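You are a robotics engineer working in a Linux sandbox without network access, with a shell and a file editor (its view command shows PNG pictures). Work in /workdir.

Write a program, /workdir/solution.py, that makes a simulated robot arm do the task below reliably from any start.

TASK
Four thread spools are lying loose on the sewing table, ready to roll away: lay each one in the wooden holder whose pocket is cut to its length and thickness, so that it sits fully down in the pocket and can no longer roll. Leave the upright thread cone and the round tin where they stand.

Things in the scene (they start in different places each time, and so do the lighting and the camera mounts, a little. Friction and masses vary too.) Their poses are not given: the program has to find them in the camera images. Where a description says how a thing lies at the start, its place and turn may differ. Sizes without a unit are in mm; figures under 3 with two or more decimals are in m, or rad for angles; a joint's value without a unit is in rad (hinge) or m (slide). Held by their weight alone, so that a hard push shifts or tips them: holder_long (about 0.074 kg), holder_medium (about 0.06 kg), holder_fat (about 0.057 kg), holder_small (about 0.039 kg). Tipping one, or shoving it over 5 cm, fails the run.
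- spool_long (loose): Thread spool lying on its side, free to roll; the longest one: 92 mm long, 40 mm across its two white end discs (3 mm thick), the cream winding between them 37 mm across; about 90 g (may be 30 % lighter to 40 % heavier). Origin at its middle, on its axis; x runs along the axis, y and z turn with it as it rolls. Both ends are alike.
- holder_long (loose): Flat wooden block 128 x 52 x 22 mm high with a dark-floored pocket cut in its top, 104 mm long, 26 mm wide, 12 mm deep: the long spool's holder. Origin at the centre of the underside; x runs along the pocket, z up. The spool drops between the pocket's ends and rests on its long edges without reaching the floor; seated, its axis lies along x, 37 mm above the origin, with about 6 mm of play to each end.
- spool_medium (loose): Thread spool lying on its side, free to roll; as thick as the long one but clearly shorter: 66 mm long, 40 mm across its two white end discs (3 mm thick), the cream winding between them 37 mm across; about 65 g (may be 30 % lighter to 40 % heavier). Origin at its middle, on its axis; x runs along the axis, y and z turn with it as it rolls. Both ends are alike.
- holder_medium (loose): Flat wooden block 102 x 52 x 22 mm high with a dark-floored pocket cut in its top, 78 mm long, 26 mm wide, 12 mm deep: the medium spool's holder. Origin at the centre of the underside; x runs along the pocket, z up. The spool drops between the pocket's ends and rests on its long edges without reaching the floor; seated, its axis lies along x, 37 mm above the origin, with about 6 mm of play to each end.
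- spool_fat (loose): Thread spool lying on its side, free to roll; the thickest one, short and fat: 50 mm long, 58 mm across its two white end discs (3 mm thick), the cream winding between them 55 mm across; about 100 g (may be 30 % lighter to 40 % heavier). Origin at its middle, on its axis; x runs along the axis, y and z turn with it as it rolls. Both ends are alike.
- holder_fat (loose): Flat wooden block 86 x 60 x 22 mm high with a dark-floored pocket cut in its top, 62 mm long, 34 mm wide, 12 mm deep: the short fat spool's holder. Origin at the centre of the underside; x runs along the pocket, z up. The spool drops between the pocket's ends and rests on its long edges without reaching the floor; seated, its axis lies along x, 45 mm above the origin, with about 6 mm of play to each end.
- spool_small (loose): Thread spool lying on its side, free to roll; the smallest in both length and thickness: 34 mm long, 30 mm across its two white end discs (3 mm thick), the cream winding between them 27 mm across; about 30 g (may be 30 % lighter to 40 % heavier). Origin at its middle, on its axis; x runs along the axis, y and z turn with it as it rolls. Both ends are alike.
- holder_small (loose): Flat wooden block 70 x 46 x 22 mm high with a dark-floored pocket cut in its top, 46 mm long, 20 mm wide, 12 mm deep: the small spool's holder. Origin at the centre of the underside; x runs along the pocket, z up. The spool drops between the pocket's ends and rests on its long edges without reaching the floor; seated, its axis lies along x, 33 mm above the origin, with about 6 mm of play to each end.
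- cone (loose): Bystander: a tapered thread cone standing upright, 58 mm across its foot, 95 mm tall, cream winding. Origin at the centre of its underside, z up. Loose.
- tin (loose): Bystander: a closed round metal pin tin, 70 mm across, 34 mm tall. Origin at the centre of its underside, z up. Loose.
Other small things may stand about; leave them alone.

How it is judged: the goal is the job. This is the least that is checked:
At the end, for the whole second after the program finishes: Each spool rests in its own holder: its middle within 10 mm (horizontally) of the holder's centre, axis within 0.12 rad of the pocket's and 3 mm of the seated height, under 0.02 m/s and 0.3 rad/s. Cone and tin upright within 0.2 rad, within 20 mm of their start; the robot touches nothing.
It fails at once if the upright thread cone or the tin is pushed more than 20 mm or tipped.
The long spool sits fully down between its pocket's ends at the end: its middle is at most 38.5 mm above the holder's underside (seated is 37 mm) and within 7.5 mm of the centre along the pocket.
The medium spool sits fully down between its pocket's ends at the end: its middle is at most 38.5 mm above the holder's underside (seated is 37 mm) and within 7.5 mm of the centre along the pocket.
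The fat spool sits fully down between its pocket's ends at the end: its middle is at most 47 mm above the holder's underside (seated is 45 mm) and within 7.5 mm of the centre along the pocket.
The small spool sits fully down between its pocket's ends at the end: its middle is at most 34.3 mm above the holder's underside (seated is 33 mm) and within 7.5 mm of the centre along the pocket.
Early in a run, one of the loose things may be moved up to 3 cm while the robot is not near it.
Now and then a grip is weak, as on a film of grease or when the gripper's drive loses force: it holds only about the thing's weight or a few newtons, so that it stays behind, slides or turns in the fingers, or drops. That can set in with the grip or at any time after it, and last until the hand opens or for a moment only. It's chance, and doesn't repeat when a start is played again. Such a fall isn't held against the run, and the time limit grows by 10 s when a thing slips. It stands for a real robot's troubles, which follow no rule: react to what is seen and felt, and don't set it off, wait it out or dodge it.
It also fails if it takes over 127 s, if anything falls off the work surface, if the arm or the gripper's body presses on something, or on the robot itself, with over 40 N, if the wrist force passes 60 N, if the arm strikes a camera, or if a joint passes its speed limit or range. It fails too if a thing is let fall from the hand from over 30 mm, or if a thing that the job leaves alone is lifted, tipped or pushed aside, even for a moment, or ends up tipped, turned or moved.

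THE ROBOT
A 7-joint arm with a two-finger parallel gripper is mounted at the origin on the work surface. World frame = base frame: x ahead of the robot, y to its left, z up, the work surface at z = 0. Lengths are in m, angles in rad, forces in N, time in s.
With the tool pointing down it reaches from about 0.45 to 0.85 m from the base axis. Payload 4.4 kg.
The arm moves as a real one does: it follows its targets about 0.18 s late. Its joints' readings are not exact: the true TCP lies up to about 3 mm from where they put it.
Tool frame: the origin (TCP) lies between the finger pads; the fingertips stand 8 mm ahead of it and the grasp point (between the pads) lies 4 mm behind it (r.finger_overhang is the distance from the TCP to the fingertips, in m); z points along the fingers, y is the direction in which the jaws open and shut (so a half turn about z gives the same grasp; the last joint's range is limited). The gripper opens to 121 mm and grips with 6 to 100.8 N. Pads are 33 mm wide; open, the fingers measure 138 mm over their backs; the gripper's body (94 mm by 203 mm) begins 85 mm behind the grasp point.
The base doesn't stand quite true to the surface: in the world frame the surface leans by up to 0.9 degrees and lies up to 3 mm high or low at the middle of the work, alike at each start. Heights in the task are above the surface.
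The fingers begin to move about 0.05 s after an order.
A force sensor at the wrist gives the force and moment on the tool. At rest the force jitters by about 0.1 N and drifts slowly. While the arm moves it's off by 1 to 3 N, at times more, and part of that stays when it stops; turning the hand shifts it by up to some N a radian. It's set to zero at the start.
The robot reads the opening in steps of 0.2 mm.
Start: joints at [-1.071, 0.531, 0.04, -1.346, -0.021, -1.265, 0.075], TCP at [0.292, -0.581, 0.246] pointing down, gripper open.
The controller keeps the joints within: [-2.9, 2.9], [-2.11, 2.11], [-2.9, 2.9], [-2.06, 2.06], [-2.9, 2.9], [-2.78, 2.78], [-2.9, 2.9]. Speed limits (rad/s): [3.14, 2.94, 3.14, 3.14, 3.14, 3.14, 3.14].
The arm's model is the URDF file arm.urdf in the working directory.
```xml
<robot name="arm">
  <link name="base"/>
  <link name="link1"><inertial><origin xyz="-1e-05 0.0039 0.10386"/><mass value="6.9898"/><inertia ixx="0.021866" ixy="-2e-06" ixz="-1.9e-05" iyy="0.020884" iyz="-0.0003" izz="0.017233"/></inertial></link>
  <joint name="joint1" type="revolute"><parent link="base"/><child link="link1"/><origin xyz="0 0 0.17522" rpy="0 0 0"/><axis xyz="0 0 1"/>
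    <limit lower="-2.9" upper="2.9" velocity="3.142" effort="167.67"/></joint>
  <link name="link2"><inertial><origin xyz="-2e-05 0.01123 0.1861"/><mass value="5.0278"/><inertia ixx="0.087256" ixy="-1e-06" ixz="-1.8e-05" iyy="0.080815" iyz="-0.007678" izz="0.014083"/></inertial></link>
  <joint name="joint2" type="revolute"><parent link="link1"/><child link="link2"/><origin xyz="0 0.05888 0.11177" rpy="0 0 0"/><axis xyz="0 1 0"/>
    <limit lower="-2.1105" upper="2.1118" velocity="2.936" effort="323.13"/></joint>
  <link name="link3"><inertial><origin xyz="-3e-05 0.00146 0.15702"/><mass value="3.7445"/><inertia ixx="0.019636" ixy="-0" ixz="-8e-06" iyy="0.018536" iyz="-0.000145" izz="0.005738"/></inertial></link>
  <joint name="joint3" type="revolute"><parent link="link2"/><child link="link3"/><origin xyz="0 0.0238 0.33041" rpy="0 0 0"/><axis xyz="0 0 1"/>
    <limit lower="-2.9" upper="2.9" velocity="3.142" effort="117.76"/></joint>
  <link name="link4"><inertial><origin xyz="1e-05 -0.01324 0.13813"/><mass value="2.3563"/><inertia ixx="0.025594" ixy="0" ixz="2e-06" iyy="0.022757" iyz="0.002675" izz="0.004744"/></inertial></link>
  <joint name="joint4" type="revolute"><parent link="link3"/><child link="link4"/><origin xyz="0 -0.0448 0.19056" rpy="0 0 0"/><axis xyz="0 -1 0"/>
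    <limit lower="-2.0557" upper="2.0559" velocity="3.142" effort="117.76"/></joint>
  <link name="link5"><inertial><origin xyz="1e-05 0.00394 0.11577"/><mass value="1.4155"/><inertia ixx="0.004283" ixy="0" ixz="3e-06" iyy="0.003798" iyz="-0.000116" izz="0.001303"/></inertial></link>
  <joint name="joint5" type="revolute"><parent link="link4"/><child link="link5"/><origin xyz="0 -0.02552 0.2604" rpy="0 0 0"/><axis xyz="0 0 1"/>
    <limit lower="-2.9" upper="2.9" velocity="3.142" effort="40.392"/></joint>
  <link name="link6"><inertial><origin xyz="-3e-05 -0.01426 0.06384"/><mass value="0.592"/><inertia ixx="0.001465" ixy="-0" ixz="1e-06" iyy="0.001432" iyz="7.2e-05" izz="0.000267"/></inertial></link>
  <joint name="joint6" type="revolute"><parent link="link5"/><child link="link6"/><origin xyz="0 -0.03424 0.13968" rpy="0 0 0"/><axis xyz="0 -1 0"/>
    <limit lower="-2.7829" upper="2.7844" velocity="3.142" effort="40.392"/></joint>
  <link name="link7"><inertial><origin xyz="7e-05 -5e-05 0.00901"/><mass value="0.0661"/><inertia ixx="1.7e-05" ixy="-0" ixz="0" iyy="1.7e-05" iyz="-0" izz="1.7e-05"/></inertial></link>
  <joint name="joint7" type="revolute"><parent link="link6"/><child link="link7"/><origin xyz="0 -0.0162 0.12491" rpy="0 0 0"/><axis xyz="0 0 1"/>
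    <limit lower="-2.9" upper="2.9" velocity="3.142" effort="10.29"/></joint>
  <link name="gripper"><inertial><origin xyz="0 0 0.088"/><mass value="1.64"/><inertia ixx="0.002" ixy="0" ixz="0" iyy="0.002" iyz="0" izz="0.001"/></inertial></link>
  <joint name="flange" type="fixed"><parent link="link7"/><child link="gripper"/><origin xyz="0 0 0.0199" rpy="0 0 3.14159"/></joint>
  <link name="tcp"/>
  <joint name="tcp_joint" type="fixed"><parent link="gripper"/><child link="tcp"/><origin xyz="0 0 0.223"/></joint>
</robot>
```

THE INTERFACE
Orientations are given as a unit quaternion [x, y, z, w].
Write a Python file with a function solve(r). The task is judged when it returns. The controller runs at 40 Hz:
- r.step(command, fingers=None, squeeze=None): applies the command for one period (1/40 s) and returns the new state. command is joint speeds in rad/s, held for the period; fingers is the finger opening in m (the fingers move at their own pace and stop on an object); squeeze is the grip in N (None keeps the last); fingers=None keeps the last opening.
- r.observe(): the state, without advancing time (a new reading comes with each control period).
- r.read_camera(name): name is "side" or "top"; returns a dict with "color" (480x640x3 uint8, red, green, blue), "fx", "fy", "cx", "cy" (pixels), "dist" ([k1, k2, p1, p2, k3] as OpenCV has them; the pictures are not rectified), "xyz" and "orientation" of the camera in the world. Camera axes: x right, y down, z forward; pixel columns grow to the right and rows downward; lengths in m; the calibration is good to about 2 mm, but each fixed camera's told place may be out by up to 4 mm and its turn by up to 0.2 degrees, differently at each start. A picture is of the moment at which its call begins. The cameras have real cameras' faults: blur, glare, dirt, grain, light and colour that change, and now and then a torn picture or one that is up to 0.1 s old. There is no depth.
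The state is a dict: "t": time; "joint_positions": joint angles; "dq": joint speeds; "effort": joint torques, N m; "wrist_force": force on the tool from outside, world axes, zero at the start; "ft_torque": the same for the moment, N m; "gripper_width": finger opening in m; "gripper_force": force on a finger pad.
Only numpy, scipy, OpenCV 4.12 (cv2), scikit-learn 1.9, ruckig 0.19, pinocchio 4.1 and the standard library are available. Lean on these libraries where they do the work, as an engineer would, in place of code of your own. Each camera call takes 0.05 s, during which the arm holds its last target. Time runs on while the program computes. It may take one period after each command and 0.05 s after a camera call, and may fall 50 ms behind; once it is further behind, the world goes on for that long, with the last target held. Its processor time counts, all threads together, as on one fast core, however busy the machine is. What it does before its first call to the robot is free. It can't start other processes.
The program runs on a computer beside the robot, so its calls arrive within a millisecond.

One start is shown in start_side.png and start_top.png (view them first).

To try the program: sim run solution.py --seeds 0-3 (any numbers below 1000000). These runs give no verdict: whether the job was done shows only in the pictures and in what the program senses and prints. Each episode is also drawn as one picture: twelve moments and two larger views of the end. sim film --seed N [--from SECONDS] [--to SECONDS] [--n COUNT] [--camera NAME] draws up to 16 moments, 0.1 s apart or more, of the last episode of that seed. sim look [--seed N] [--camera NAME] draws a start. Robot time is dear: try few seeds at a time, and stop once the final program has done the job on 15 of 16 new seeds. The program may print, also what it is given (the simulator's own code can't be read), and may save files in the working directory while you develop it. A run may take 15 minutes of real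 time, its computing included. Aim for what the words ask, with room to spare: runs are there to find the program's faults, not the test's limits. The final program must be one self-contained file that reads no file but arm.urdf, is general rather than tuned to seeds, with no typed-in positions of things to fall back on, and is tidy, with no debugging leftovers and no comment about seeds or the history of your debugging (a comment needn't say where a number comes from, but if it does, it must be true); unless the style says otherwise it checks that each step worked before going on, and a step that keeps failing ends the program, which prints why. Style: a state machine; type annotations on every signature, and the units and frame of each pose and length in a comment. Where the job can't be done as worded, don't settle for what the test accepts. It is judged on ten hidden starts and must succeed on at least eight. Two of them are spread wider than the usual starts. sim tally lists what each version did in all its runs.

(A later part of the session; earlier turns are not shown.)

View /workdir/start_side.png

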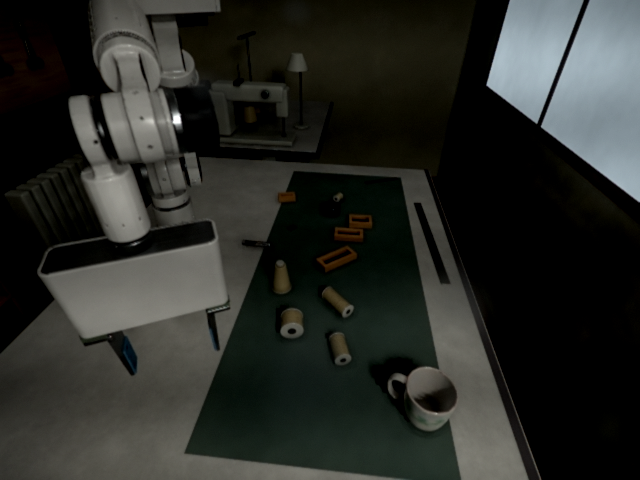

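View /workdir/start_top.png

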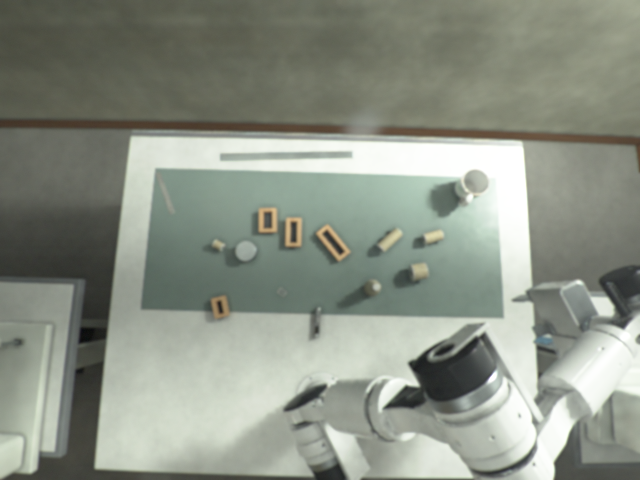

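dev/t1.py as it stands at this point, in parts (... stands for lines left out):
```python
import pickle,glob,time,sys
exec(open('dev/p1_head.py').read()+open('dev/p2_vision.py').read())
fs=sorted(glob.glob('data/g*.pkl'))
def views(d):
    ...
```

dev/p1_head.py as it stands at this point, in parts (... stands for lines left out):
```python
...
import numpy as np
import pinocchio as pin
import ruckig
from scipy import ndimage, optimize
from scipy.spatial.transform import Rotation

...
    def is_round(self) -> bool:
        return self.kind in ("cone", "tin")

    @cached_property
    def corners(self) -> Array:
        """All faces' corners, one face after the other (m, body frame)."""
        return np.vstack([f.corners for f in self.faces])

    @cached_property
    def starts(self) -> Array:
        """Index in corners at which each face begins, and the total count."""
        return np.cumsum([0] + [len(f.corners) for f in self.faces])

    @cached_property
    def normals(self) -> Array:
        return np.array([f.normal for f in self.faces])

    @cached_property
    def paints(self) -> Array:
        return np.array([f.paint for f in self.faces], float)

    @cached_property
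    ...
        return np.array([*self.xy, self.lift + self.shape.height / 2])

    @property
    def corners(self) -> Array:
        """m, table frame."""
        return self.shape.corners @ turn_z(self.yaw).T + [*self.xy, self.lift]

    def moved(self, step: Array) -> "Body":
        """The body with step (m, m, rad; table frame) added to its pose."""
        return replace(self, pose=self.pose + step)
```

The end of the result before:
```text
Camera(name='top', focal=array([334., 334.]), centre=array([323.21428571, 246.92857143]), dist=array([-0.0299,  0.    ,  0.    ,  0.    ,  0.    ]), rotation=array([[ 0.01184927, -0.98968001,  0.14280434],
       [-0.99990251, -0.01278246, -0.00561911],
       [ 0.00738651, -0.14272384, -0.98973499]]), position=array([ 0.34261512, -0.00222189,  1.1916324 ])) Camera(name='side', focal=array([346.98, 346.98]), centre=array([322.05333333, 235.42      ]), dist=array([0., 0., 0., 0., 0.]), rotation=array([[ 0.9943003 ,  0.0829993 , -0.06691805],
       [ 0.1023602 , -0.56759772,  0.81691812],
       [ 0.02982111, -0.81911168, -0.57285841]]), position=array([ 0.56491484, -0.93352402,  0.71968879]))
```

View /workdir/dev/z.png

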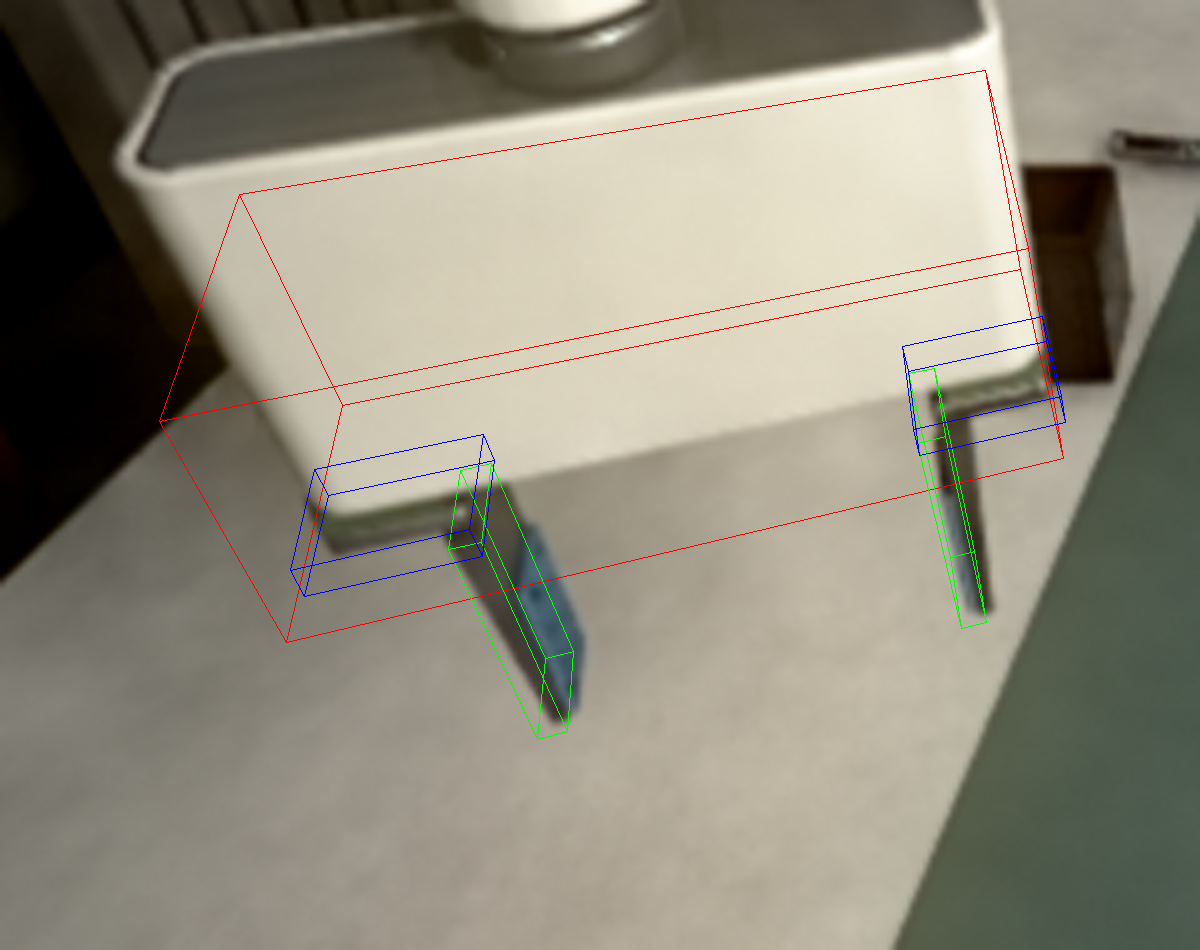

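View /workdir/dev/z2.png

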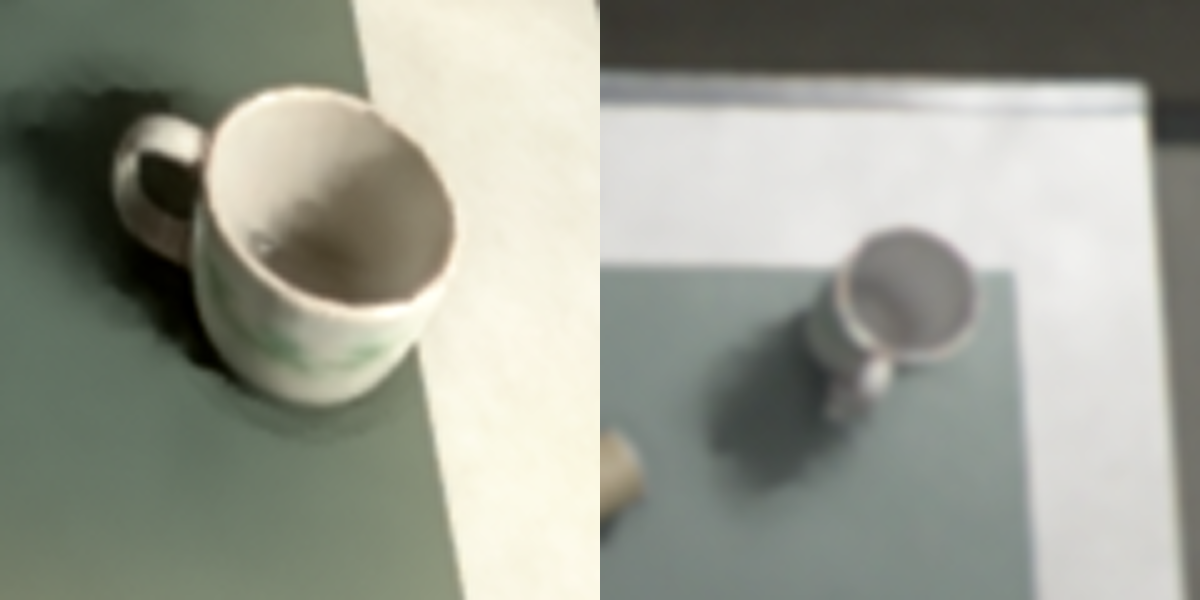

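```bash
cd /workdir; python - <<'E'
s=open('dev/p1_head.py').read()
s=s.replace('''    @cached_property
    def layers(self) -> Array:
        return np.array([f.layer for f in self.faces])
''','''    @cached_property
    def layers(self) -> Array:
        return np.array([f.layer for f in self.faces])

    @cached_property
    def skyline(self) -> Array:
        """Points (m, body frame) below which the shape is taken to be solid."""
        if self.is_round:
            foot, lid = ring(self.width / 2, 0), self.faces[-1].corners
            return np.vstack([*np.linspace(foot, lid, 8), lid * [0.5, 0.5, 1]])
        x, y = (np.linspace(-size / 2, size / 2, int(size / 0.005)) for size in (self.length, self.width))
        return np.array(list(itertools.product(x, y, [self.height])))
''')
s=s.replace('''    @property
    def corners(self) -> Array:
        """m, table frame."""
        return self.shape.corners @ turn_z(self.yaw).T + [*self.xy, self.lift]
''','''    @property
    def corners(self) -> Array:
        """m, table frame."""
        return self.shape.corners @ turn_z(self.yaw).T + [*self.xy, self.lift]

    @property
    def skyline(self) -> Array:
        """m, table frame."""
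        return self.shape.skyline @ turn_z(self.yaw).T + [*self.xy, self.lift]
''')
open('dev/p1_head.py','w').write(s)

s=open('dev/p2_vision.py').read()
s=s.replace('''def fit(bodies: Sequence[Body], views: Sequence[View], others: Sequence[Body], effort: int = 6) -> Fit:
    """Adjust the bodies' poses until their drawings match the views best."""''','''def fit(bodies: Sequence[Body], views: Sequence[View], others: Sequence[Body],
        doubt: dict[str, float] | None = None) -> Fit:
    """Adjust the bodies' poses until their drawings match the views best.

    doubt holds earlier misfits by camera; a camera counts the less, the greater its misfit was.
    """''')
s=s.replace('''        return np.concatenate([p.residual(placed(x)) for p in patches])''','''        return np.concatenate([p.residual(placed(x)) * w for p, w in zip(patches, weights)])''')
s=s.replace('''    free = np.array([[True''','''    weights = [(0.02 + (doubt or {}).get(p.camera.name, 0.0))**-0.5 for p in patches]
    free = np.array([[True''')
s=s.replace('''    start = np.zeros(free.sum())
    best = optimize.least_squares(lambda x: residual(x - 5), start + 5, lambda x: jacobian(x - 5),
                                  max_nfev=effort, ftol=3e-3).x - 5
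    return Fit(placed(best), {p.camera.name: p.misfit(placed(best)) for p in patches})
''','''    best = placed(optimize.least_squares(residual, start, jacobian, max_nfev=6, ftol=3e-3).x)
    return Fit(best, {p.camera.name: p.misfit(best) for p in patches})


def refine(bodies: Sequence[Body], views: Sequence[View], others: Sequence[Body]) -> Fit:
    """Fit again and again, with the patches renewed, until the poses stay put."""
    result = fit(bodies, views, others)
    for _ in range(3):
        before, result = result, fit(result.bodies, views, others, result.misfit)
        if max(np.linalg.norm(a.xy - b.xy) for a, b in zip(before.bodies, result.bodies)) < 0.001:
            break
    return result
''')
s=s.replace("        steps[free] = x\n","        steps[free] = x - start\n")
s=s.replace('''for b in bodies])

    def placed''','''for b in bodies])
    start = np.full(free.sum(), 5.0)  # in FIT_STEPs; its size sets the solver's first trust region

    def placed''')
s=s.replace('''    second = fit(fit(first.bodies, [side], others).bodies, [side], others)
    return Fit(first.bodies, first.misfit | second.misfit)''','''    return Fit(first.bodies, first.misfit | refine(first.bodies, [side], others).misfit)''')
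s=s.replace("            if DEBUG: DBG.extend(options[-1])\n","")
s=s.replace('''def assign(options: Sequence[Sequence[Fit]]) -> list[Fit]:
    """The cheapest choice of at most one fit per shape in which no two overlap."""''','''def assign(options: Sequence[Sequence[Fit]], worst: float) -> list[Fit]:
    """The cheapest choice of one fit per shape with no overlaps; leaving a shape out costs worst."""''').replace("f.cost - WORST_COST for","f.cost - worst for").replace("assign(options)","assign(options, WORST_COST[kind])")
s=s.replace("WORST_COST = 0.6  #",'WORST_COST = {"holder": 0.4, "spool": 0.35, "cone": 0.45, "tin": 0.5}  #')
s+='''

def holds_spool(pair: Fit, views: Sequence[View], others: Sequence[Body]) -> bool:
    """Whether a fitted (holder, spool) pair explains the views clearly better than the empty holder."""
    patches = [p for p in (Patch(v, pair.bodies, others) for v in views) if p.visible >= 0.3]
    gains = [p.misfit(pair.bodies[:1]) / p.misfit(pair.bodies) for p in patches]
    return pair.cost < WORST_COST["spool"] and np.prod(gains) > 1.5**len(gains)


def find_strangers(top: View, known: Sequence[Body]) -> Array:
    """Points (m, table frame) on whatever else stands about, at the height allowed for such things."""
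    contrast = contrast_maps(top)
    odd = (contrast[..., 1] > 0.06) | (contrast[..., 2] < 0.3 * BRIGHTNESS_WEIGHT)
    explained = top.hidden | silhouette(known, top.camera, np.zeros(2), np.array(top.hidden.shape[::-1]), 5)
    odd &= replace(top, image=explained.astype(np.float32)).plan(HOLDER_HEIGHT) == 0
    points = MAP_XY[ndimage.binary_opening(odd, np.ones((4, 4)))][::3]
    return np.column_stack([points, np.full(len(points), STRANGER_HEIGHT)])


@dataclass(frozen=True)
class Calibration:
    """Corrections to the cameras' told poses, and the lie of the surface; all in the world frame.

    values: shift (m) and turn (rad) of the top camera, the same of the side camera, then the
    surface's height (m) in the middle of the map and its slopes along x and y.
    """
    values: Array = field(default_factory=lambda: np.zeros(15))

    @cached_property
    def table(self) -> pin.SE3:
        """The table frame in the world frame."""
        height, along_x, along_y = self.values[12:]
        return pin.SE3(pin.exp3(np.array([along_y, -along_x, 0.0])),
                       np.array([0.0, 0.0, height - along_x * MAP_X.mean()]))

    def camera(self, name: str, told: dict[str, Any]) -> Camera:
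        """The corrected camera, from what read_camera tells of it."""
        shift, turn = self.values[:12].reshape(2, 2, 3)[CAMERAS.index(name)]
        pose = self.table.actInv(pin.SE3(pin.exp3(turn) @ Rotation.from_quat(told["orientation"]).as_matrix(),
                                         told["xyz"] + shift))
        return Camera(name, np.array([told["fx"], told["fy"]]), np.array([told["cx"], told["cy"]]),
                      np.array(told["dist"], float), pose.rotation.copy(), pose.translation.copy())


def calibrate(bodies: Sequence[Body], views: Sequence[View], told: dict[str, dict[str, Any]]) -> Calibration:
    """Bundle adjustment: make both cameras agree on the spools and holders, which share one plane."""
    spread = np.array(2 * (3 * [0.002] + 3 * [0.0018]) + [0.002, 0.008, 0.008])  # as Calibration.values
    marks, pixels, noise = [], [], []
    for body in (b for b in bodies if not b.shape.is_round):
        fits = [refine([body], [v], [b for b in bodies if b is not body]) for v in views]
        misfit = max(f.misfit.get(v.camera.name, 1.0) for f, v in zip(fits, views))
        if misfit < 0.3:
            marks.append(body.middle)
            pixels.append([v.camera.project(f.body.middle) for f, v in zip(fits, views)])
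            noise.append(0.15 + 2 * misfit)  # px
    if not marks:
        return Calibration()

    def residual(x: Array) -> Array:
        guess = Calibration(x[:15] * spread)
        points = marks + np.pad(x[15:].reshape(-1, 2) / 1000, ((0, 0), (0, 1)))
        drawn = np.stack([guess.camera(name, told[name]).project(points) for name in CAMERAS], 1)
        return np.concatenate([x[:15], ((drawn - pixels) / np.array(noise)[:, None, None]).ravel()])

    best = optimize.least_squares(residual, np.zeros(15 + 2 * len(marks)), loss="soft_l1", f_scale=2, ftol=1e-4)
    return Calibration(best.x[:15] * spread)
'''
s=s.replace('BLUR = {','CAMERAS = ("top", "side")\nBLUR = {').replace("FIT_STEP =","STRANGER_HEIGHT = 0.11  # m, assumed for things that the task doesn't describe\nFIT_STEP =")
open('dev/p2_vision.py','w').write(s)
E
cat > dev/p3_arm.py <<'E'


# ------------------------------------------------------------------- the arm

PERIOD = 1 / 40  # s
JOINT_SPEED_CAP = 2.6  # rad/s
JOINT_RANGE = np.array([2.9, 2.11, 2.9, 2.06, 2.9, 2.78, 2.9])  # rad, either way
# A "station" is where the downward-pointing tool is, in the table frame:
# (azimuth rad, radius m, TCP height m, yaw of tool x less the azimuth rad).
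FREE_SPEED = np.array([1.3, 0.40, 0.35, 1.5])  # a station's units per s
LADEN_SPEED = np.array([0.55, 0.25, 0.22, 1.3])
ACCELERATION = np.array([2.5, 1.2, 1.2, 4.0])  # a station's units per s^2
SWING_SPEED = 1.0  # rad/s of joint 3
WRIST_TURN = 1.9  # rad, the most yaw that a station may have either way
REACH = (0.385, 0.84)  # m from the base axis, with the elbow swung out as needed
FINGERTIP = 0.008  # m ahead of the TCP
FULL_OPENING = 0.121  # m
SQUEEZE = 15.0  # N
TOUCH_FORCE = 3.0  # N

Path = Callable[[float], Array]  # progress from 0 to 1 -> station


def elbow_swing(radius: float) -> float:
    """Angle of joint 3 (rad) that keeps the elbow within its range at a TCP radius (m)."""
    return -1.4 * np.exp(-(max(radius - 0.34, 0.0) / 0.125)**2)


def station_xy(station: Array) -> Array:
    """TCP position (m, table frame) at a station."""
    return station[1] * heading(station[0])


def arc(start: Array, goal: Array, bulge: float = 0.0) -> Path:
    """The even path between two stations, with bulge (m) added to the radius midway."""
    return lambda s: start + s * (goal - start) + np.array([0, bulge * np.sin(np.pi * s), 0, 0])


class Arm:
    """Moves the tool between stations, and takes pictures."""

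    def __init__(self, robot: Any) -> None:
        self.model = pin.buildModelFromUrdf("arm.urdf")
        self.data = self.model.createData()
        self.tcp = self.model.getFrameId("tcp")
        self.robot = robot
        self.state = robot.observe()
        self.target = np.array(self.state["joint_positions"])  # rad, the commands summed up
        self.rest_swing = self.target[2]  # rad
        self.told: dict[str, dict[str, Any]] = {}
        self.use(Calibration())

    def use(self, calibration: Calibration) -> None:
        self.calibration = calibration
        tool = self.tool(self.target)
        x, y, z = tool.translation
        azimuth = np.arctan2(y, x)
        yaw = np.arctan2(tool.rotation[1, 0], tool.rotation[0, 0])
        self.station = np.array([azimuth, np.hypot(x, y), z, yaw - azimuth])  # as last commanded

    def tool(self, joints: Array) -> pin.SE3:
        """The tool frame in the table frame at joint angles (rad)."""
        pin.framesForwardKinematics(self.model, self.data, joints)
        return self.calibration.table.actInv(self.data.oMf[self.tcp])

    @property
    def height(self) -> float:
        """Measured TCP height (m, table frame)."""
        return float(self.tool(self.state["joint_positions"]).translation[2])

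    @property
    def opening(self) -> float:
        """Measured finger opening (m)."""
        return float(self.state["gripper_width"])

    def command(self, station: Array, fingers: float | None = None) -> None:
        """Head for a nearby station for one period; fingers is the opening to order (m)."""
        goal = pin.SE3(turn_z(station[0] + station[3]) @ np.diag([1.0, -1.0, -1.0]),
                       np.array([*station_xy(station), station[2]]))
        joints = self.target.copy()
        joints[2] = self.rest_swing + elbow_swing(station[1])
        for _ in range(3):
            error = pin.log6(self.tool(joints).actInv(goal)).vector
            jacobian = pin.computeFrameJacobian(self.model, self.data, joints, self.tcp, pin.LOCAL)
            jacobian[:, 2] = 0
            joints += jacobian.T @ np.linalg.solve(jacobian @ jacobian.T + 1e-6 * np.eye(6), error)
        speeds = (np.clip(joints, 0.01 - JOINT_RANGE, JOINT_RANGE - 0.01) - self.target) / PERIOD
        speeds /= max(1.0, np.abs(speeds).max() / JOINT_SPEED_CAP)
        self.state = self.robot.step(speeds, fingers=fingers, squeeze=SQUEEZE)
        self.target = self.target + speeds * PERIOD
        self.station = station.copy()

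    def follow(self, path: Path, speed: Array, proceed: Callable[[], bool] = lambda: True) -> bool:
        """Run along a path. Once proceed() turns false, brake and return False."""
        samples = np.array([path(s) for s in np.linspace(0, 1, 41)])
        slopes = 40 * np.abs(np.diff(samples, axis=0)).max(0) + 1e-6
        swing_slope = 40 * np.abs(np.diff([elbow_swing(r) for r in samples[:, 1]])).max() + 1e-6
        planner, now, after = ruckig.Ruckig(1, PERIOD), ruckig.InputParameter(1), ruckig.OutputParameter(1)
        now.current_position, now.target_position = [0.0], [1.0]
        now.max_velocity = [min(*(speed / slopes), SWING_SPEED / swing_slope, 10.0)]
        now.max_acceleration = [min(*(ACCELERATION / slopes), 3 * SWING_SPEED / swing_slope, 50.0)]
        now.max_jerk = [8 * now.max_acceleration[0]]
        whole, result = True, ruckig.Result.Working
        while result == ruckig.Result.Working:
            if whole and not proceed():
                whole, now.control_interface = False, ruckig.ControlInterface.Velocity
            result = planner.update(now, after)
            self.command(path(min(after.new_position[0], 1.0)))
            after.pass_to_input(now)
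        return whole

    def station_at(self, xy: Array, height: float, yaw: float) -> Array:
        """The station for a TCP position (m) and tool yaw (rad; table frame) that turns the wrist least."""
        azimuth = np.arctan2(xy[1], xy[0])
        turn = self.station[3] + wrap_axis(yaw - azimuth - self.station[3])
        return np.array([azimuth, np.hypot(*xy), height, turn if abs(turn) <= WRIST_TURN else wrap_axis(turn)])

    def go(self, goal: Array) -> None:
        """Move the empty hand to a station."""
        self.follow(arc(self.station, goal), FREE_SPEED)

    def go_vertically(self, height: float, speed: Array = FREE_SPEED,
                      proceed: Callable[[], bool] = lambda: True) -> bool:
        """Move straight up or down to a TCP height (m, table frame)."""
        return self.follow(arc(self.station, np.array([*self.station[:2], height, self.station[3]])), speed, proceed)

    def settle(self, tolerance: float = 0.002) -> None:
        """Wait, for up to a second, until every joint is within tolerance (rad) of its target."""
        for _ in range(40):
            if np.abs(self.state["joint_positions"] - self.target).max() < tolerance:
                return
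            self.command(self.station)

    def set_fingers(self, opening: float) -> None:
        """Order an opening (m) and wait until the fingers stand still."""
        widths = []
        while len(widths) < 60 and (len(widths) < 8 or np.ptp(widths[-4:]) > 0.0005):
            self.command(self.station, opening)
            widths.append(self.opening)

    def feel_down(self, expected: float, lowest: float, proceed: Callable[[], bool]) -> bool:
        """Sink until something is touched, slowest from just over the expected TCP height (m).

        Returns False if there is no touch down to lowest (m), or if proceed() turns false.
        """
        rest = self.state["wrist_force"][2]  # N
        speed = 0.0  # m/s
        while self.height > lowest and proceed():
            if self.state["wrist_force"][2] - rest > TOUCH_FORCE:
                self.command(np.array([*self.station[:2], self.height, self.station[3]]))
                return True
            speed = min(speed + 0.2 * PERIOD, np.clip(3 * (self.station[2] - expected - 0.003), 0.009, 0.05))
            self.command(self.station - [0, 0, speed * PERIOD, 0])
        return False

    def look(self, frames: int) -> list[View]:
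        """One view per camera: the mean of several frames, less each pixel's extremes."""
        views = []
        for name in CAMERAS:
            shots = [self.robot.read_camera(name) for _ in range(frames)]
            stack = np.array([shot["color"] for shot in shots])
            image = (stack.sum(0, dtype=np.float32) - stack.max(0) - stack.min(0)) / (frames - 2)
            self.told[name] = shots[0]
            camera = self.calibration.camera(name, shots[0])
            views.append(View(camera, image, self.cover(camera, image.shape[:2])))
        self.state = self.robot.observe()
        return views

    def cover(self, camera: Camera, size: tuple[int, int]) -> Array:
        """Mask, of size (rows, columns), of the pixels that the arm and the hand may hide."""
        mask = np.zeros(size, np.uint8)
        tool = self.tool(self.state["joint_positions"])
        joints = [self.calibration.table.actInv(frame.translation) for frame in self.data.oMi]
        radii = (0.08, 0.10, 0.10, 0.09, 0.07, 0.06, 0.05)  # m, of the links between the joints
        for start, end, radius in zip(joints, joints[1:], radii):
            for point in np.linspace(start, end, 6):
                depth = (point - camera.position) @ camera.rotation[:, 2]
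                cv2.circle(mask, camera.project(point).astype(int), int(camera.focal[0] * radius / depth), 1, -1)
        body = ((-0.047, 0.047), (-0.105, 0.105), (-0.23, -0.078))  # m, tool frame
        jaws = ((-0.03, 0.03), (-self.opening / 2 - 0.015, self.opening / 2 + 0.015), (-0.08, 0.02))
        for box in (body, jaws):
            corners = np.array(list(itertools.product(*box))) @ tool.rotation.T + tool.translation
            cv2.fillConvexPoly(mask, cv2.convexHull(camera.project(corners).astype(np.int32)), 1)
        return mask > 0
E
cat > dev/p4_task.py <<'E'


# ----------------------------------------------------------------- the scene

SEAT_TOLERANCE = np.array([0.0042, 0.0035, 0.15])  # m along the pocket, m across it, rad


class Scene:
    """What is known of the things on the table."""

    def __init__(self) -> None:
        self.bodies: dict[Shape, Body] = {}  # leaves out what is in the hand or lost
        self.fits: dict[Shape, Fit] = {}  # each body's last sighting
        self.support: dict[Shape, Shape] = {}  # spool -> the holder on which it lies
        self.strangers = np.zeros((0, 3))  # m, table frame

    def others(self, *shapes: Shape) -> list[Body]:
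        return [body for shape, body in self.bodies.items() if shape not in shapes]

    def obstacles(self, *shapes: Shape) -> Array:
        """Skyline points (m, table frame) of the known bodies but the given ones."""
        return np.vstack([body.skyline for body in self.others(*shapes)])

    def group(self, shape: Shape) -> list[Shape]:
        """The shape alone, or the (holder, spool) pair of which it is part."""
        return next(([h, s] for s, h in self.support.items() if shape in (h, s)), [shape])

    def remove(self, shape: Shape) -> None:
        for table in (self.bodies, self.fits, self.support):
            table.pop(shape, None)

    def accept(self, result: Fit) -> None:
        for body in result.bodies:
            self.bodies[body.shape], self.fits[body.shape] = body, result
        if len(result.bodies) == 2:
            self.support[result.body.shape] = result.bodies[0].shape

    def seat_error(self, job: Job) -> Array:
        """The spool's pose in its holder's body frame (m, m, rad)."""
        spool, holder = self.bodies[job.spool], self.bodies[job.holder]
        return np.array([*(spool.xy - holder.xy) @ turn_z(holder.yaw)[:2, :2], wrap_axis(spool.yaw - holder.yaw)])

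    def is_seated(self, job: Job) -> bool:
        return self.support.get(job.spool) is job.holder and all(np.abs(self.seat_error(job)) < SEAT_TOLERANCE)

    def update(self, views: Sequence[View], wanted: Sequence[Shape]) -> None:
        """Follow the known bodies, and search for those of the wanted shapes that can't be followed."""
        doubtful = self.follow(views)
        for spool in [s for s in wanted if s.kind == "spool" and s not in self.bodies]:
            for holder in [h for h in doubtful if h.shape.kind == "holder"]:
                if self.find_on_holder(spool, holder, views):
                    doubtful.remove(holder)
                    break
        missing = [s for s in wanted if s not in self.bodies]
        if missing:
            self.bodies |= {s: f.body for s, f in search(missing, *views, self.others()).items()}
            self.bodies |= {b.shape: b for b in doubtful if b.shape.is_round and b.shape not in self.bodies}
            for shape in (s for s in missing if s in self.bodies):
                self.accept(refine([self.bodies[shape]], views if self.calibrated else views[:1], self.others(shape)))
        self.strangers = find_strangers(views[0], self.others())

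    def follow(self, views: Sequence[View]) -> list[Body]:
        """Refit the known bodies. Those that no longer match are removed and returned."""
        doubtful = []
        for shapes in [self.group(s) for s in self.bodies if s not in self.support]:
            before, others = [self.bodies[s] for s in shapes], self.others(*shapes)
            result = refine(before, views, others)
            if len(shapes) == 2:
                good = holds_spool(result, views, others)
            else:
                usual = self.fits[shapes[0]].cost if shapes[0] in self.fits else 0.1
                good = result.cost < 1.5 * usual + 0.05 and np.linalg.norm(result.body.xy - before[0].xy) < 0.01
            if good:
                self.accept(result)
            else:
                doubtful += before
        for body in doubtful:
            self.remove(body.shape)
        return doubtful

    def find_on_holder(self, spool: Shape, holder: Body, views: Sequence[View]) -> bool:
        """Look for a spool that lies on a holder in whatever way."""
        others = self.others()
        guesses = [Body(spool, holder.pose + [*along * heading(holder.yaw), yaw], HOLDER_HEIGHT - 0.003)
                   for along in (-0.025, 0.0, 0.025) for yaw in np.arange(4) * np.pi / 4]
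        best = min((fit([holder, g], views, others) for g in guesses), key=lambda f: f.cost)
        pair = refine(best.bodies, views, others)
        found = pair.cost < 0.2 and holds_spool(pair, views, others)
        if found:
            self.accept(pair)
        return found

    def has_moved(self, shape: Shape, views: Sequence[View]) -> bool:
        """Whether a camera that has a good view of the shape no longer shows it where it was."""
        shapes = self.group(shape)
        before, others = [self.bodies[s] for s in shapes], self.others(*shapes)
        usual = self.fits[shape].misfit if shape in self.fits else {}
        for view in views:
            name = view.camera.name
            if usual.get(name, 1.0) < 0.25 and Patch(view, before, others).visible > 0.6:
                result = fit(before, [view], others)
                shift = np.linalg.norm(result.body.xy - before[-1].xy)
                return result.misfit[name] > 2 * usual[name] + 0.2 or shift > 0.005
        return False


# ------------------------------------------------------------------ planning

TRAVEL_HEIGHT = 0.15  # m, TCP over the surface; clears everything that stands on it
PARK_STATIONS = (np.array([-1.3, 0.6, 0.2, 0.0]), np.array([1.2, 0.6, 0.2, 0.0]))  # clear of both views
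CARRIAGE_SETBACK = 0.078  # m from the TCP back to the fingers' carriages
BODY_SETBACK = 0.089  # m from the TCP back to the gripper's body
RELEASE_GAP = 0.006  # m that each finger backs off from a seated spool


@dataclass(frozen=True)
class Grip:
    job: Job
    by_ends: bool  # the jaws close on the end discs, which centres the spool lengthwise
    gap: float  # m between each finger and the spool before closing
    shift: float  # m from the spool's middle to the TCP, along tool x
    rise: float  # m from the spool's lowest point up to the TCP

    @property
    def span(self) -> float:
        """The spool's size between the jaws (m)."""
        return self.job.spool.length if self.by_ends else self.job.spool.width

    @property
    def opening(self) -> float:
        """m, on the way down to the spool."""
        return min(self.span + 2 * self.gap, FULL_OPENING)

    def matches(self, opening: float) -> bool:
        """Whether the fingers' opening (m) is that of this grip; from the side it may be on the winding."""
        return self.span - (0 if self.by_ends else 2 * WINDING_INSET) - 0.002 < opening < self.span + 0.002

    def tool_pose(self, pose: Array) -> Array:
        """The TCP's pose when the spool has the given one (m, m, rad; table frame)."""
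        yaw = pose[2] + (np.pi / 2 if self.by_ends else 0.0)
        return np.array([*pose[:2] + self.shift * heading(yaw), yaw])


def hand_clearance(points: Array, pose: Array, height: float, opening: float) -> float:
    """Least distance (m, negative inside) from skyline points to the hand on its way down.

    The hand ends at a TCP pose and height (table frame), with the given opening (m).
    """
    local = np.abs((points[:, :2] - pose[:2]) @ turn_z(pose[2])[:2, :2])
    parts = np.array([[0.0165, opening / 2 + 0.010, height - FINGERTIP],  # m: half sizes, underside
                      [0.020, opening / 2 + 0.045, height + CARRIAGE_SETBACK],
                      [0.047, 0.1015, height + BODY_SETBACK]])
    apart = np.dstack([local[:, None] - parts[:, :2], parts[:, 2] - points[:, 2:]])
    return float((np.linalg.norm(np.maximum(apart, 0), axis=-1) + np.minimum(apart.max(-1), 0)).min(initial=1.0))


def plan_grip(job: Job, scene: Scene) -> tuple[float, Grip] | None:
    """The grip with the most room at both the spool and its holder, and its merit (m); None if none fits."""
    spool, holder = scene.bodies[job.spool], scene.bodies[job.holder]
    if not all(REACH[0] < np.linalg.norm(b.xy) < REACH[1] for b in (spool, holder)):
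        return None
    if scene.group(job.holder)[-1] not in (job.holder, job.spool):
        return None
    at_spool, at_holder = scene.obstacles(*scene.group(job.spool)), scene.obstacles(job.spool, job.holder)
    rise = max(job.spool.width / 2, FINGERTIP + 0.010)
    options = []
    for by_ends, gap, shift in itertools.product((True, False), (0.012, 0.009, 0.006, 0.004), (0.0, 0.008, -0.008)):
        grip = Grip(job, by_ends, gap, shift, rise)
        pick = (grip.tool_pose(spool.pose), spool.lift + rise, grip.opening)
        place = (grip.tool_pose(holder.pose), job.seat_lift + rise, grip.span + 2 * RELEASE_GAP)
        room = min(hand_clearance(at_spool, *pick), hand_clearance(at_holder, *place))
        near_stranger = min(hand_clearance(scene.strangers, *where) for where in (pick, place)) < 0.003
        if room > 0:
            merit = min(room, gap) + 0.05 * min(room, 0.02) + 0.004 * by_ends - 0.4 * abs(shift)
            options.append((merit - 0.006 * near_stranger, grip))
    return max(options, key=lambda option: option[0], default=None)


def plan_carry(start: Array, goal: Array, grip: Grip, scene: Scene) -> Path:
    """A level path between two stations, low and wide of the bystanders in case the spool slips out."""
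    points = np.vstack([scene.obstacles(), scene.strangers])
    bystanders = np.array([b.xy for b in scene.others() if b.shape.is_round]).reshape(-1, 2)
    spool_reach = np.hypot(grip.span / 2 + 0.010, grip.job.spool.length / 2 if not grip.by_ends else 0.03)  # m
    options = []
    for bulge in (0.0, 0.05, -0.05, 0.10, -0.10, 0.15, -0.15, 0.20):
        stations = np.array([arc(start, goal, bulge)(s) for s in np.linspace(0, 1, 40)])
        if bulge and not 0.44 < stations[20, 1] < 0.76:
            continue
        track = np.array([station_xy(s) for s in stations])
        distance = spatial.distance.cdist(points[:, :2], track).min(1)
        height = 0.02 + max(points[distance < spool_reach + 0.02, 2].max(initial=HOLDER_HEIGHT) + grip.rise,
                            points[distance < 0.13, 2].max(initial=0.0) - CARRIAGE_SETBACK)
        strides = np.linalg.norm(np.diff(track, axis=0), axis=1)
        exposed = spatial.distance.cdist(track[1:], bystanders).min(1, initial=1.0) < 0.09
        options.append((strides.sum() + 3 * strides[exposed].sum() + 3 * height, height, bulge))
    _, height, bulge = min(options)
    return arc(np.array([*start[:2], height, start[3]]), np.array([*goal[:2], height, goal[3]]), bulge)


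# --------------------------------------------------------- the state machine

MAX_ATTEMPTS = 4  # per spool
MAX_LOOKS = 4  # in a row, without finding everything or without getting further
LAST_START = 116.0  # s; an attempt begun later would not end in time


class State(Enum):
    SURVEY = auto()
    PARK = auto()
    LOOK = auto()
    CHOOSE = auto()
    APPROACH = auto()
    GRASP = auto()
    CARRY = auto()
    SEAT = auto()
    RELEASE = auto()
    RECOVER = auto()
    DONE = auto()
    FAILED = auto()


class Task:
    """Each state is a method that does one step, checks it and returns the next state."""

    def __init__(self, robot: Any) -> None:
        self.arm = Arm(robot)
        self.scene = Scene()
        self.grip: Grip | None = None
        self.held: float | None = None  # m, the fingers' opening while they hold a spool
        self.released: Array | None = None  # the spool's pose as the arm had it when it last let go
        self.offset = np.zeros(2)  # m, table frame: where the arm finds a point less where the cameras do
        self.offset_cov = 0.0025**2 * np.eye(2)  # m^2
        self.attempts = {job.spool: 0 for job in JOBS}
        self.looks = 0

    def run(self) -> None:
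        state = State.SURVEY
        while state not in (State.DONE, State.FAILED):
            state = getattr(self, state.name.lower())()

    def say(self, text: str) -> None:
        print(f"[{self.arm.robot.observe()['t']:5.1f} s] {text}")

    def give_up(self, reason: str) -> State:
        self.say(f"Giving up: {reason}.")
        return State.FAILED

    def holding(self) -> bool:
        return self.held is None or self.arm.opening > self.held - 0.004

    def station_for(self, pose: Array, height: float) -> Array:
        """The station at a TCP height (m) that puts the gripped spool over a pose seen by the cameras."""
        tool = self.grip.tool_pose(pose)
        return self.arm.station_at(tool[:2] + self.offset, height, tool[2])

    def survey(self) -> State:
        """Find the things, and calibrate the cameras on them."""
        views = self.arm.look(5)
        self.scene.bodies = {shape: f.body for shape, f in search(SHAPES, *views, []).items()}
        calibration = calibrate(self.scene.others(), views, self.arm.told)
        self.arm.use(calibration)
        return State.LOOK

    def park(self) -> State:
        """Clear the cameras' views: to the nearer side, or to the other one if that didn't do."""
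        self.arm.go_vertically(max(self.arm.station[2], TRAVEL_HEIGHT), proceed=lambda: True)
        by_distance = sorted(PARK_STATIONS, key=lambda s: abs(s[0] - self.arm.station[0]))
        goal = by_distance[self.looks == 2]
        self.arm.follow(arc(self.arm.station, goal), FREE_SPEED if self.held is None else LADEN_SPEED)
        self.arm.settle(0.03)
        return State.LOOK if self.holding() else State.RECOVER

    def look(self) -> State:
        """Bring the scene up to date, and check the last placement."""
        self.looks += 1
        wanted = [s for s in SHAPES if self.held is None or s is not self.grip.job.spool]
        self.scene.update(self.arm.look(5), wanted)
        if self.released is not None:
            self.review_placement()
        missing = [s for s in wanted if s not in self.scene.bodies]
        if missing:
            names = ", ".join(s.name for s in missing)
            self.say(f"Can't see {names}.")
            if self.looks < 3:
                return State.PARK
            if not all(s.is_round for s in missing):
                return self.give_up(f"{names} not found")
        return State.CHOOSE if self.held is None else State.CARRY

    def review_placement(self) -> None:
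        """Learn the arm's offset from where the spool came to lie (a Kalman update along its axis)."""
        job, released, self.released = self.grip.job, self.released, None
        if self.scene.support.get(job.spool) is not job.holder or job.holder not in self.scene.bodies:
            self.say(f"{job.spool.name} is not on its holder.")
            return
        along, across, yaw = self.scene.seat_error(job)
        self.say(f"{job.spool.name} is {'seated' if self.scene.is_seated(job) else 'not seated'}: "
                 f"{1000 * along:+.1f} mm along, {1000 * across:+.1f} mm across, {yaw:+.2f} rad.")
        axis = heading(released[2])
        surprise = axis @ (released[:2] - self.scene.bodies[job.spool].xy - self.offset)  # m
        if self.grip.by_ends and abs(surprise) < 0.012:
            gain = self.offset_cov @ axis / (axis @ self.offset_cov @ axis + 0.001**2)
            self.offset = self.offset + gain * surprise
            self.offset_cov = self.offset_cov - np.outer(gain, axis @ self.offset_cov) + 0.001**2 * np.eye(2)

    def choose(self) -> State:
        """Pick the unseated spool that has been tried least and has the most room."""
        jobs = [job for job in JOBS if not self.scene.is_seated(job)]
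        if not jobs:
            self.say("All four spools are seated.")
            return State.DONE
        names = ", ".join(job.spool.name for job in jobs)
        if self.arm.robot.observe()["t"] > LAST_START:
            return self.give_up(f"no time left for {names}")
        jobs = [job for job in jobs if self.attempts[job.spool] < MAX_ATTEMPTS]
        if not jobs:
            return self.give_up(f"{names} not seated after {MAX_ATTEMPTS} attempts")
        plans = [plan for plan in (plan_grip(job, self.scene) for job in jobs) if plan]
        if not plans:
            return State.PARK if self.looks < MAX_LOOKS else self.give_up(f"no way for the hand to get at {names}")
        _, self.grip = max(plans, key=lambda plan: plan[0] - self.attempts[plan[1].job.spool])
        return State.APPROACH

    def disturbed(self, shape: Shape) -> bool:
        """Whether the shape, or the cone near it, seems to have moved since the last look."""
        if self.looks >= 3:
            return False
        views = self.arm.look(3)
        cone = self.scene.bodies.get(CONE)
        near = cone is not None and np.linalg.norm(cone.xy - self.scene.bodies[shape].xy) < 0.17
        moved = [s.name for s in ([shape, CONE] if near else [shape]) if self.scene.has_moved(s, views)]
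        if moved:
            self.say(f"{moved[0]} may have moved.")
        return bool(moved)

    def approach(self) -> State:
        """Hover over the spool with the fingers ready, and check that it is still there."""
        self.arm.command(self.arm.station, self.grip.opening)
        self.arm.go(self.station_for(self.scene.bodies[self.grip.job.spool].pose, TRAVEL_HEIGHT))
        self.arm.settle(0.01)
        return State.PARK if self.disturbed(self.grip.job.spool) else State.GRASP

    def grasp(self) -> State:
        """Go down and close the fingers; their opening must be the spool's size."""
        spool = self.scene.bodies[self.grip.job.spool]
        self.attempts[spool.shape] += 1
        self.looks = 0
        rest = self.arm.state["wrist_force"]  # N
        if not self.arm.go_vertically(spool.lift + self.grip.rise, LADEN_SPEED,
                                      lambda: np.linalg.norm(self.arm.state["wrist_force"] - rest) < 10):
            self.say(f"The hand met something on its way down to {spool.shape.name}.")
            return State.PARK
        self.arm.settle()
        self.arm.set_fingers(0.0)
        for shape in self.scene.group(spool.shape):
            self.scene.fits.pop(shape, None)
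        self.scene.remove(spool.shape)
        crosswise = replace(self.grip, by_ends=not self.grip.by_ends)
        grips = [g for g in (self.grip, crosswise) if g.matches(self.arm.opening)]
        if not grips:
            self.say(f"The fingers closed to {1000 * self.arm.opening:.1f} mm, which doesn't fit {spool.shape.name}.")
            return State.RECOVER
        self.grip, self.held = grips[0], self.arm.opening
        self.say(f"Holding {spool.shape.name} by its {'ends' if self.grip.by_ends else 'sides'}.")
        return State.CARRY

    def carry(self) -> State:
        """Take the spool to over its holder, and check that the holder is still there."""
        job = self.grip.job
        path = plan_carry(self.arm.station, self.station_for(self.scene.bodies[job.holder].pose, 0.0),
                          self.grip, self.scene)
        if not (self.arm.go_vertically(path(0.0)[2], LADEN_SPEED, self.holding)
                and self.arm.follow(path, LADEN_SPEED, self.holding)):
            return State.RECOVER
        self.arm.settle(0.01)
        return State.PARK if self.disturbed(job.holder) else State.SEAT

    def seat(self) -> State:
        """Lower the spool until the holder is felt to bear it."""
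        job = self.grip.job
        seated = job.seat_lift + self.grip.rise  # m, TCP height
        if not self.arm.go_vertically(seated + 0.022, LADEN_SPEED, self.holding):
            return State.RECOVER
        self.arm.settle()
        if self.arm.feel_down(seated, seated - 0.008, self.holding):
            return State.RELEASE
        if not self.holding():
            return State.RECOVER
        self.say(f"{job.holder.name} was not felt.")
        return State.RELEASE

    def release(self) -> State:
        """Let go; the next look shows whether the spool is seated."""
        job, station = self.grip.job, self.arm.station
        holder = self.scene.bodies[job.holder]
        shift = self.grip.tool_pose(holder.pose)[:2] - holder.xy  # m
        self.released = np.array([*station_xy(station) - shift, holder.yaw])
        self.arm.set_fingers(self.held + 2 * RELEASE_GAP)
        self.held, self.looks = None, 0
        self.scene.accept(Fit([holder, Body(job.spool, holder.pose, job.seat_lift)], {}))
        return State.PARK

    def recover(self) -> State:
        """The spool isn't held as it should be: open up, and look for it anew."""
        if self.held is not None:
            self.say(f"{self.grip.job.spool.name} has slipped out.")
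        self.arm.set_fingers(self.grip.opening)
        self.held, self.looks = None, 0
        return State.PARK


def solve(r: Any) -> None:
    Task(r).run()
E
sed -i 's/views if self.calibrated else views\[:1\]/views/; s/, proceed=lambda: True)$/)/' dev/p4_task.py
sed -i 's/import ndimage, optimize/import ndimage, optimize, spatial/' dev/p1_head.py
cat > dev/dbg.py <<'E'


import pickle, time
def solve(r):
    t=Task(r);log=[];looks=[]
    np.set_printoptions(suppress=True,precision=4,linewidth=200)
    arm=t.arm;oc=arm.command;ol=arm.look;cur=['']
    def command(st,fingers=None):
        oc(st,fingers);s=arm.state
        log.append((cur[0],s['t'],*st,arm.height,*s['wrist_force'],s['gripper_width'],s['gripper_force'],*s['joint_positions']))
    def look(n):
        v=ol(n);looks.append((cur[0],arm.state['t'],[(x.camera.__dict__,x.image.astype(np.float16),np.packbits(x.hidden)) for x in v],[(b.shape.name,b.pose,b.lift) for b in t.scene.others()]));return v
    arm.command=command;arm.look=look
    state=State.SURVEY;line=''
    try:
      while state not in (State.DONE,State.FAILED):
        cur[0]=state.name;new=getattr(t,state.name.lower())()
        if state is State.SURVEY: print('cal',arm.calibration.values[12:])
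        if state is State.LOOK: print('   costs',' '.join('%s%s %.2f'%(s.name[0],s.name.split('_')[-1][0],f.cost) for s,f in sorted(t.scene.fits.items(),key=lambda x:SHAPES.index(x[0]))),'off',t.offset*1000,'str',len(t.scene.strangers))
        if state is State.CHOOSE and new is State.APPROACH: g=t.grip;print('   plan',g.job.spool.name,g.by_ends,g.gap,g.shift,'merit %.4f'%plan_grip(g.job,t.scene)[0],t.scene.bodies[g.job.spool].pose)
        if state is State.CARRY: line='   held %.4f F %.1f carry h %.3f'%(t.held,arm.state['gripper_force'],arm.station[2])
        if state is State.SEAT: print(line,'touch %+.1f mm w %.4f'%(1000*(arm.height-t.grip.rise-t.grip.job.seat_lift),arm.opening))
        state=new
    finally:
      name='/workdir/data/r%d.pkl'%(time.time_ns()//1000%10**10);print(name)
      pickle.dump((log,looks),open(name,'wb'))
E
cat > dev/build.sh <<'E'
cd /workdir; cat dev/p1_head.py dev/p2_vision.py dev/p3_arm.py dev/p4_task.py > solution.py; cat solution.py dev/dbg.py > dev/debug.py
E
sh dev/build.sh; time sim run dev/debug.py --seeds 0-1
```

```text
seed 0: stopped at 73.66 s: the program stopped with an error, or used up its computing time (73.66 s, 5.83 s of it while the program computed)
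  peaks (forces smoothed over 0.04 s; joint_speed as a share of its limit): {'wrist_N': 5.57, 'joint_speed': 0.48}
  printed:
    Traceback (most recent call last):
      File "/workdir/dev/debug.py", line 1221, in solve
        pickle.dump((log,looks),open(name,'wb'))
        ~~~~~~~~~~~^^^^^^^^^^^^^^^^^^^^^^^^^^^^^
    OSError: [Errno 27] File too large
    cal [ 0.0003  0.0013 -0.0023]
       costs hl 0.08 hm 0.05 hf 0.03 hs 0.02 sl 0.07 sm 0.03 sf 0.04 ss 0.08 cc 0.08 tt 0.20 off [0. 0.] str 2260
       plan spool_long True 0.012 0.0 merit 0.0170 [0.5773 0.1328 0.348 ]
    [  8.0 s] Holding spool_long by its ends.
    [  9.8 s] cone may have moved.
       costs hl 0.09 hm 0.05 hf 0.03 hs 0.02 sm 0.03 sf 0.04 ss 0.08 cc 0.11 tt 0.19 off [0. 0.] str 2435
    [ 17.0 s] cone may have moved.
       costs hl 0.09 hm 0.05 hf 0.03 hs 0.02 sm 0.03 sf 0.04 ss 0.08 cc 0.11 tt 0.19 off [0. 0.] str 2448
    [ 23.8 s] cone may have moved.
       costs hl 0.09 hm 0.05 hf 0.03 hs 0.02 sm 0.03 sf 0.03 ss 0.07 cc 0.11 tt 0.21 off [0. 0.] str 2549
       held 0.0922 F 15.0 carry h 0.062 touch -0.3 mm w 0.0922
    [ 38.6 s] spool_long is seated: +1.6 mm along, +0.6 mm across, -0.02 rad.
       costs hl 0.09 hm 0.05 hf 0.03 hs 0.02 sl 0.09 sm 0.03 sf 0.04 ss 0.08 cc 0.12 tt 0.19 off [-0.2914 -0.1116] str 2451
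       plan spool_medium True 0.012 0.0 merit 0.0170 [0.6782 0.0011 0.9789]
    [ 42.2 s] Holding spool_medium by its ends.
       held 0.0661 F 15.0 carry h 0.097 touch -1.9 mm w 0.0661
    [ 51.3 s] spool_medium is seated: +0.1 mm along, -0.4 mm across, -0.02 rad.
       costs hl 0.09 hm 0.08 hf 0.03 hs 0.02 sl 0.09 sm 0.08 sf 0.04 ss 0.08 cc 0.11 tt 0.19 off [-0.096  0.227] str 2452
       plan spool_fat True 0.012 0.0 merit 0.0170 [0.5303 0.4437 2.0405]
    [ 54.3 s] Holding spool_fat by its ends.
       held 0.0499 F 15.0 carry h 0.071 touch +4.8 mm w 0.0499
    [ 62.2 s] spool_fat is seated: +0.5 mm along, -0.9 mm across, -0.00 rad.
       costs hl 0.09 hm 0.07 hf 0.05 hs 0.02 sl 0.09 sm 0.07 sf 0.05 ss 0.07 cc 0.08 tt 0.21 off [0.0919 0.0319] str 2548
       plan spool_small True 0.012 0.0 merit 0.0170 [ 0.4894 -0.486  -0.166 ]
    [ 65.5 s] Holding spool_small by its ends.
       held 0.0340 F 15.0 carry h 0.060 touch -0.6 mm w 0.0340
    [ 73.7 s] spool_small is seated: +0.1 mm along, +1.2 mm across, -0.04 rad.
       costs hl 0.09 hm 0.07 hf 0.05 hs 0.05 sl 0.09 sm 0.07 sf 0.05 ss 0.05 cc 0.08 tt 0.22 off [-0.0699  0.0143] str 2592
    [ 73.7 s] All four spools are seated.
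    /workdir/data/r9307835138.pkl
seed 1: ran (53.21 s, 5.68 s of it while the program computed)
  peaks (forces smoothed over 0.04 s; joint_speed as a share of its limit): {'wrist_N': 5.0, 'joint_speed': 0.48}
  printed:
    cal [-0.0014 -0.0002 -0.0003]
       costs hl 0.04 hm 0.02 hf 0.04 hs 0.02 sl 0.03 sm 0.02 sf 0.04 ss 0.03 cc 0.10 tt 0.31 off [0. 0.] str 2232
       plan spool_long True 0.012 0.0 merit 0.0170 [ 0.6207 -0.3018  1.4085]
    [  7.7 s] Holding spool_long by its ends.
       held 0.0919 F 15.0 carry h 0.070 touch +4.5 mm w 0.0919
    [ 15.9 s] spool_long is seated: -0.1 mm along, -1.3 mm across, +0.02 rad.
       costs hl 0.06 hm 0.03 hf 0.04 hs 0.03 sl 0.06 sm 0.02 sf 0.03 ss 0.03 cc 0.10 tt 0.36 off [ 0.0706 -0.0103] str 2270
       plan spool_medium True 0.012 0.0 merit 0.0170 [ 0.4967 -0.365   2.4937]
    [ 20.1 s] Holding spool_medium by its ends.
       held 0.0661 F 15.0 carry h 0.062 touch +1.1 mm w 0.0661
    [ 27.6 s] spool_medium is seated: +2.9 mm along, -2.3 mm across, -0.02 rad.
       costs hl 0.05 hm 0.05 hf 0.04 hs 0.02 sl 0.05 sm 0.05 sf 0.04 ss 0.03 cc 0.09 tt 0.40 off [ 0.9747 -2.4549] str 2425
       plan spool_fat True 0.012 0.0 merit 0.0170 [ 0.5373 -0.0025  0.5117]
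    [ 31.4 s] Holding spool_fat by its ends.
       held 0.0499 F 15.0 carry h 0.083 touch +0.1 mm w 0.0499
    [ 40.0 s] spool_fat is seated: -0.4 mm along, -0.4 mm across, -0.03 rad.
       costs hl 0.05 hm 0.05 hf 0.06 hs 0.03 sl 0.05 sm 0.05 sf 0.06 ss 0.03 cc 0.09 tt 0.37 off [ 0.8367 -2.6169] str 2281
       plan spool_small True 0.012 0.0 merit 0.0170 [0.5201 0.1439 2.842 ]
    [ 43.6 s] Holding spool_small by its ends.
       held 0.0340 F 14.9 carry h 0.095 touch -2.8 mm w 0.0340
    [ 51.8 s] spool_small is seated: -0.2 mm along, +1.6 mm across, -0.01 rad.
       costs hl 0.06 hm 0.05 hf 0.05 hs 0.06 sl 0.06 sm 0.05 sf 0.05 ss 0.06 cc 0.08 tt 0.37 off [ 1.3097 -2.5184] str 2289
    [ 51.8 s] All four spools are seated.
    /workdir/data/r9285659773.pkl
seed 0 drawn, picture: /workdir/pics/film_21_0.png
seed 1 drawn, picture: /workdir/pics/film_21_1.png
2 run

real	1m43.246s
user	0m0.034s
sys	0m0.000s
```

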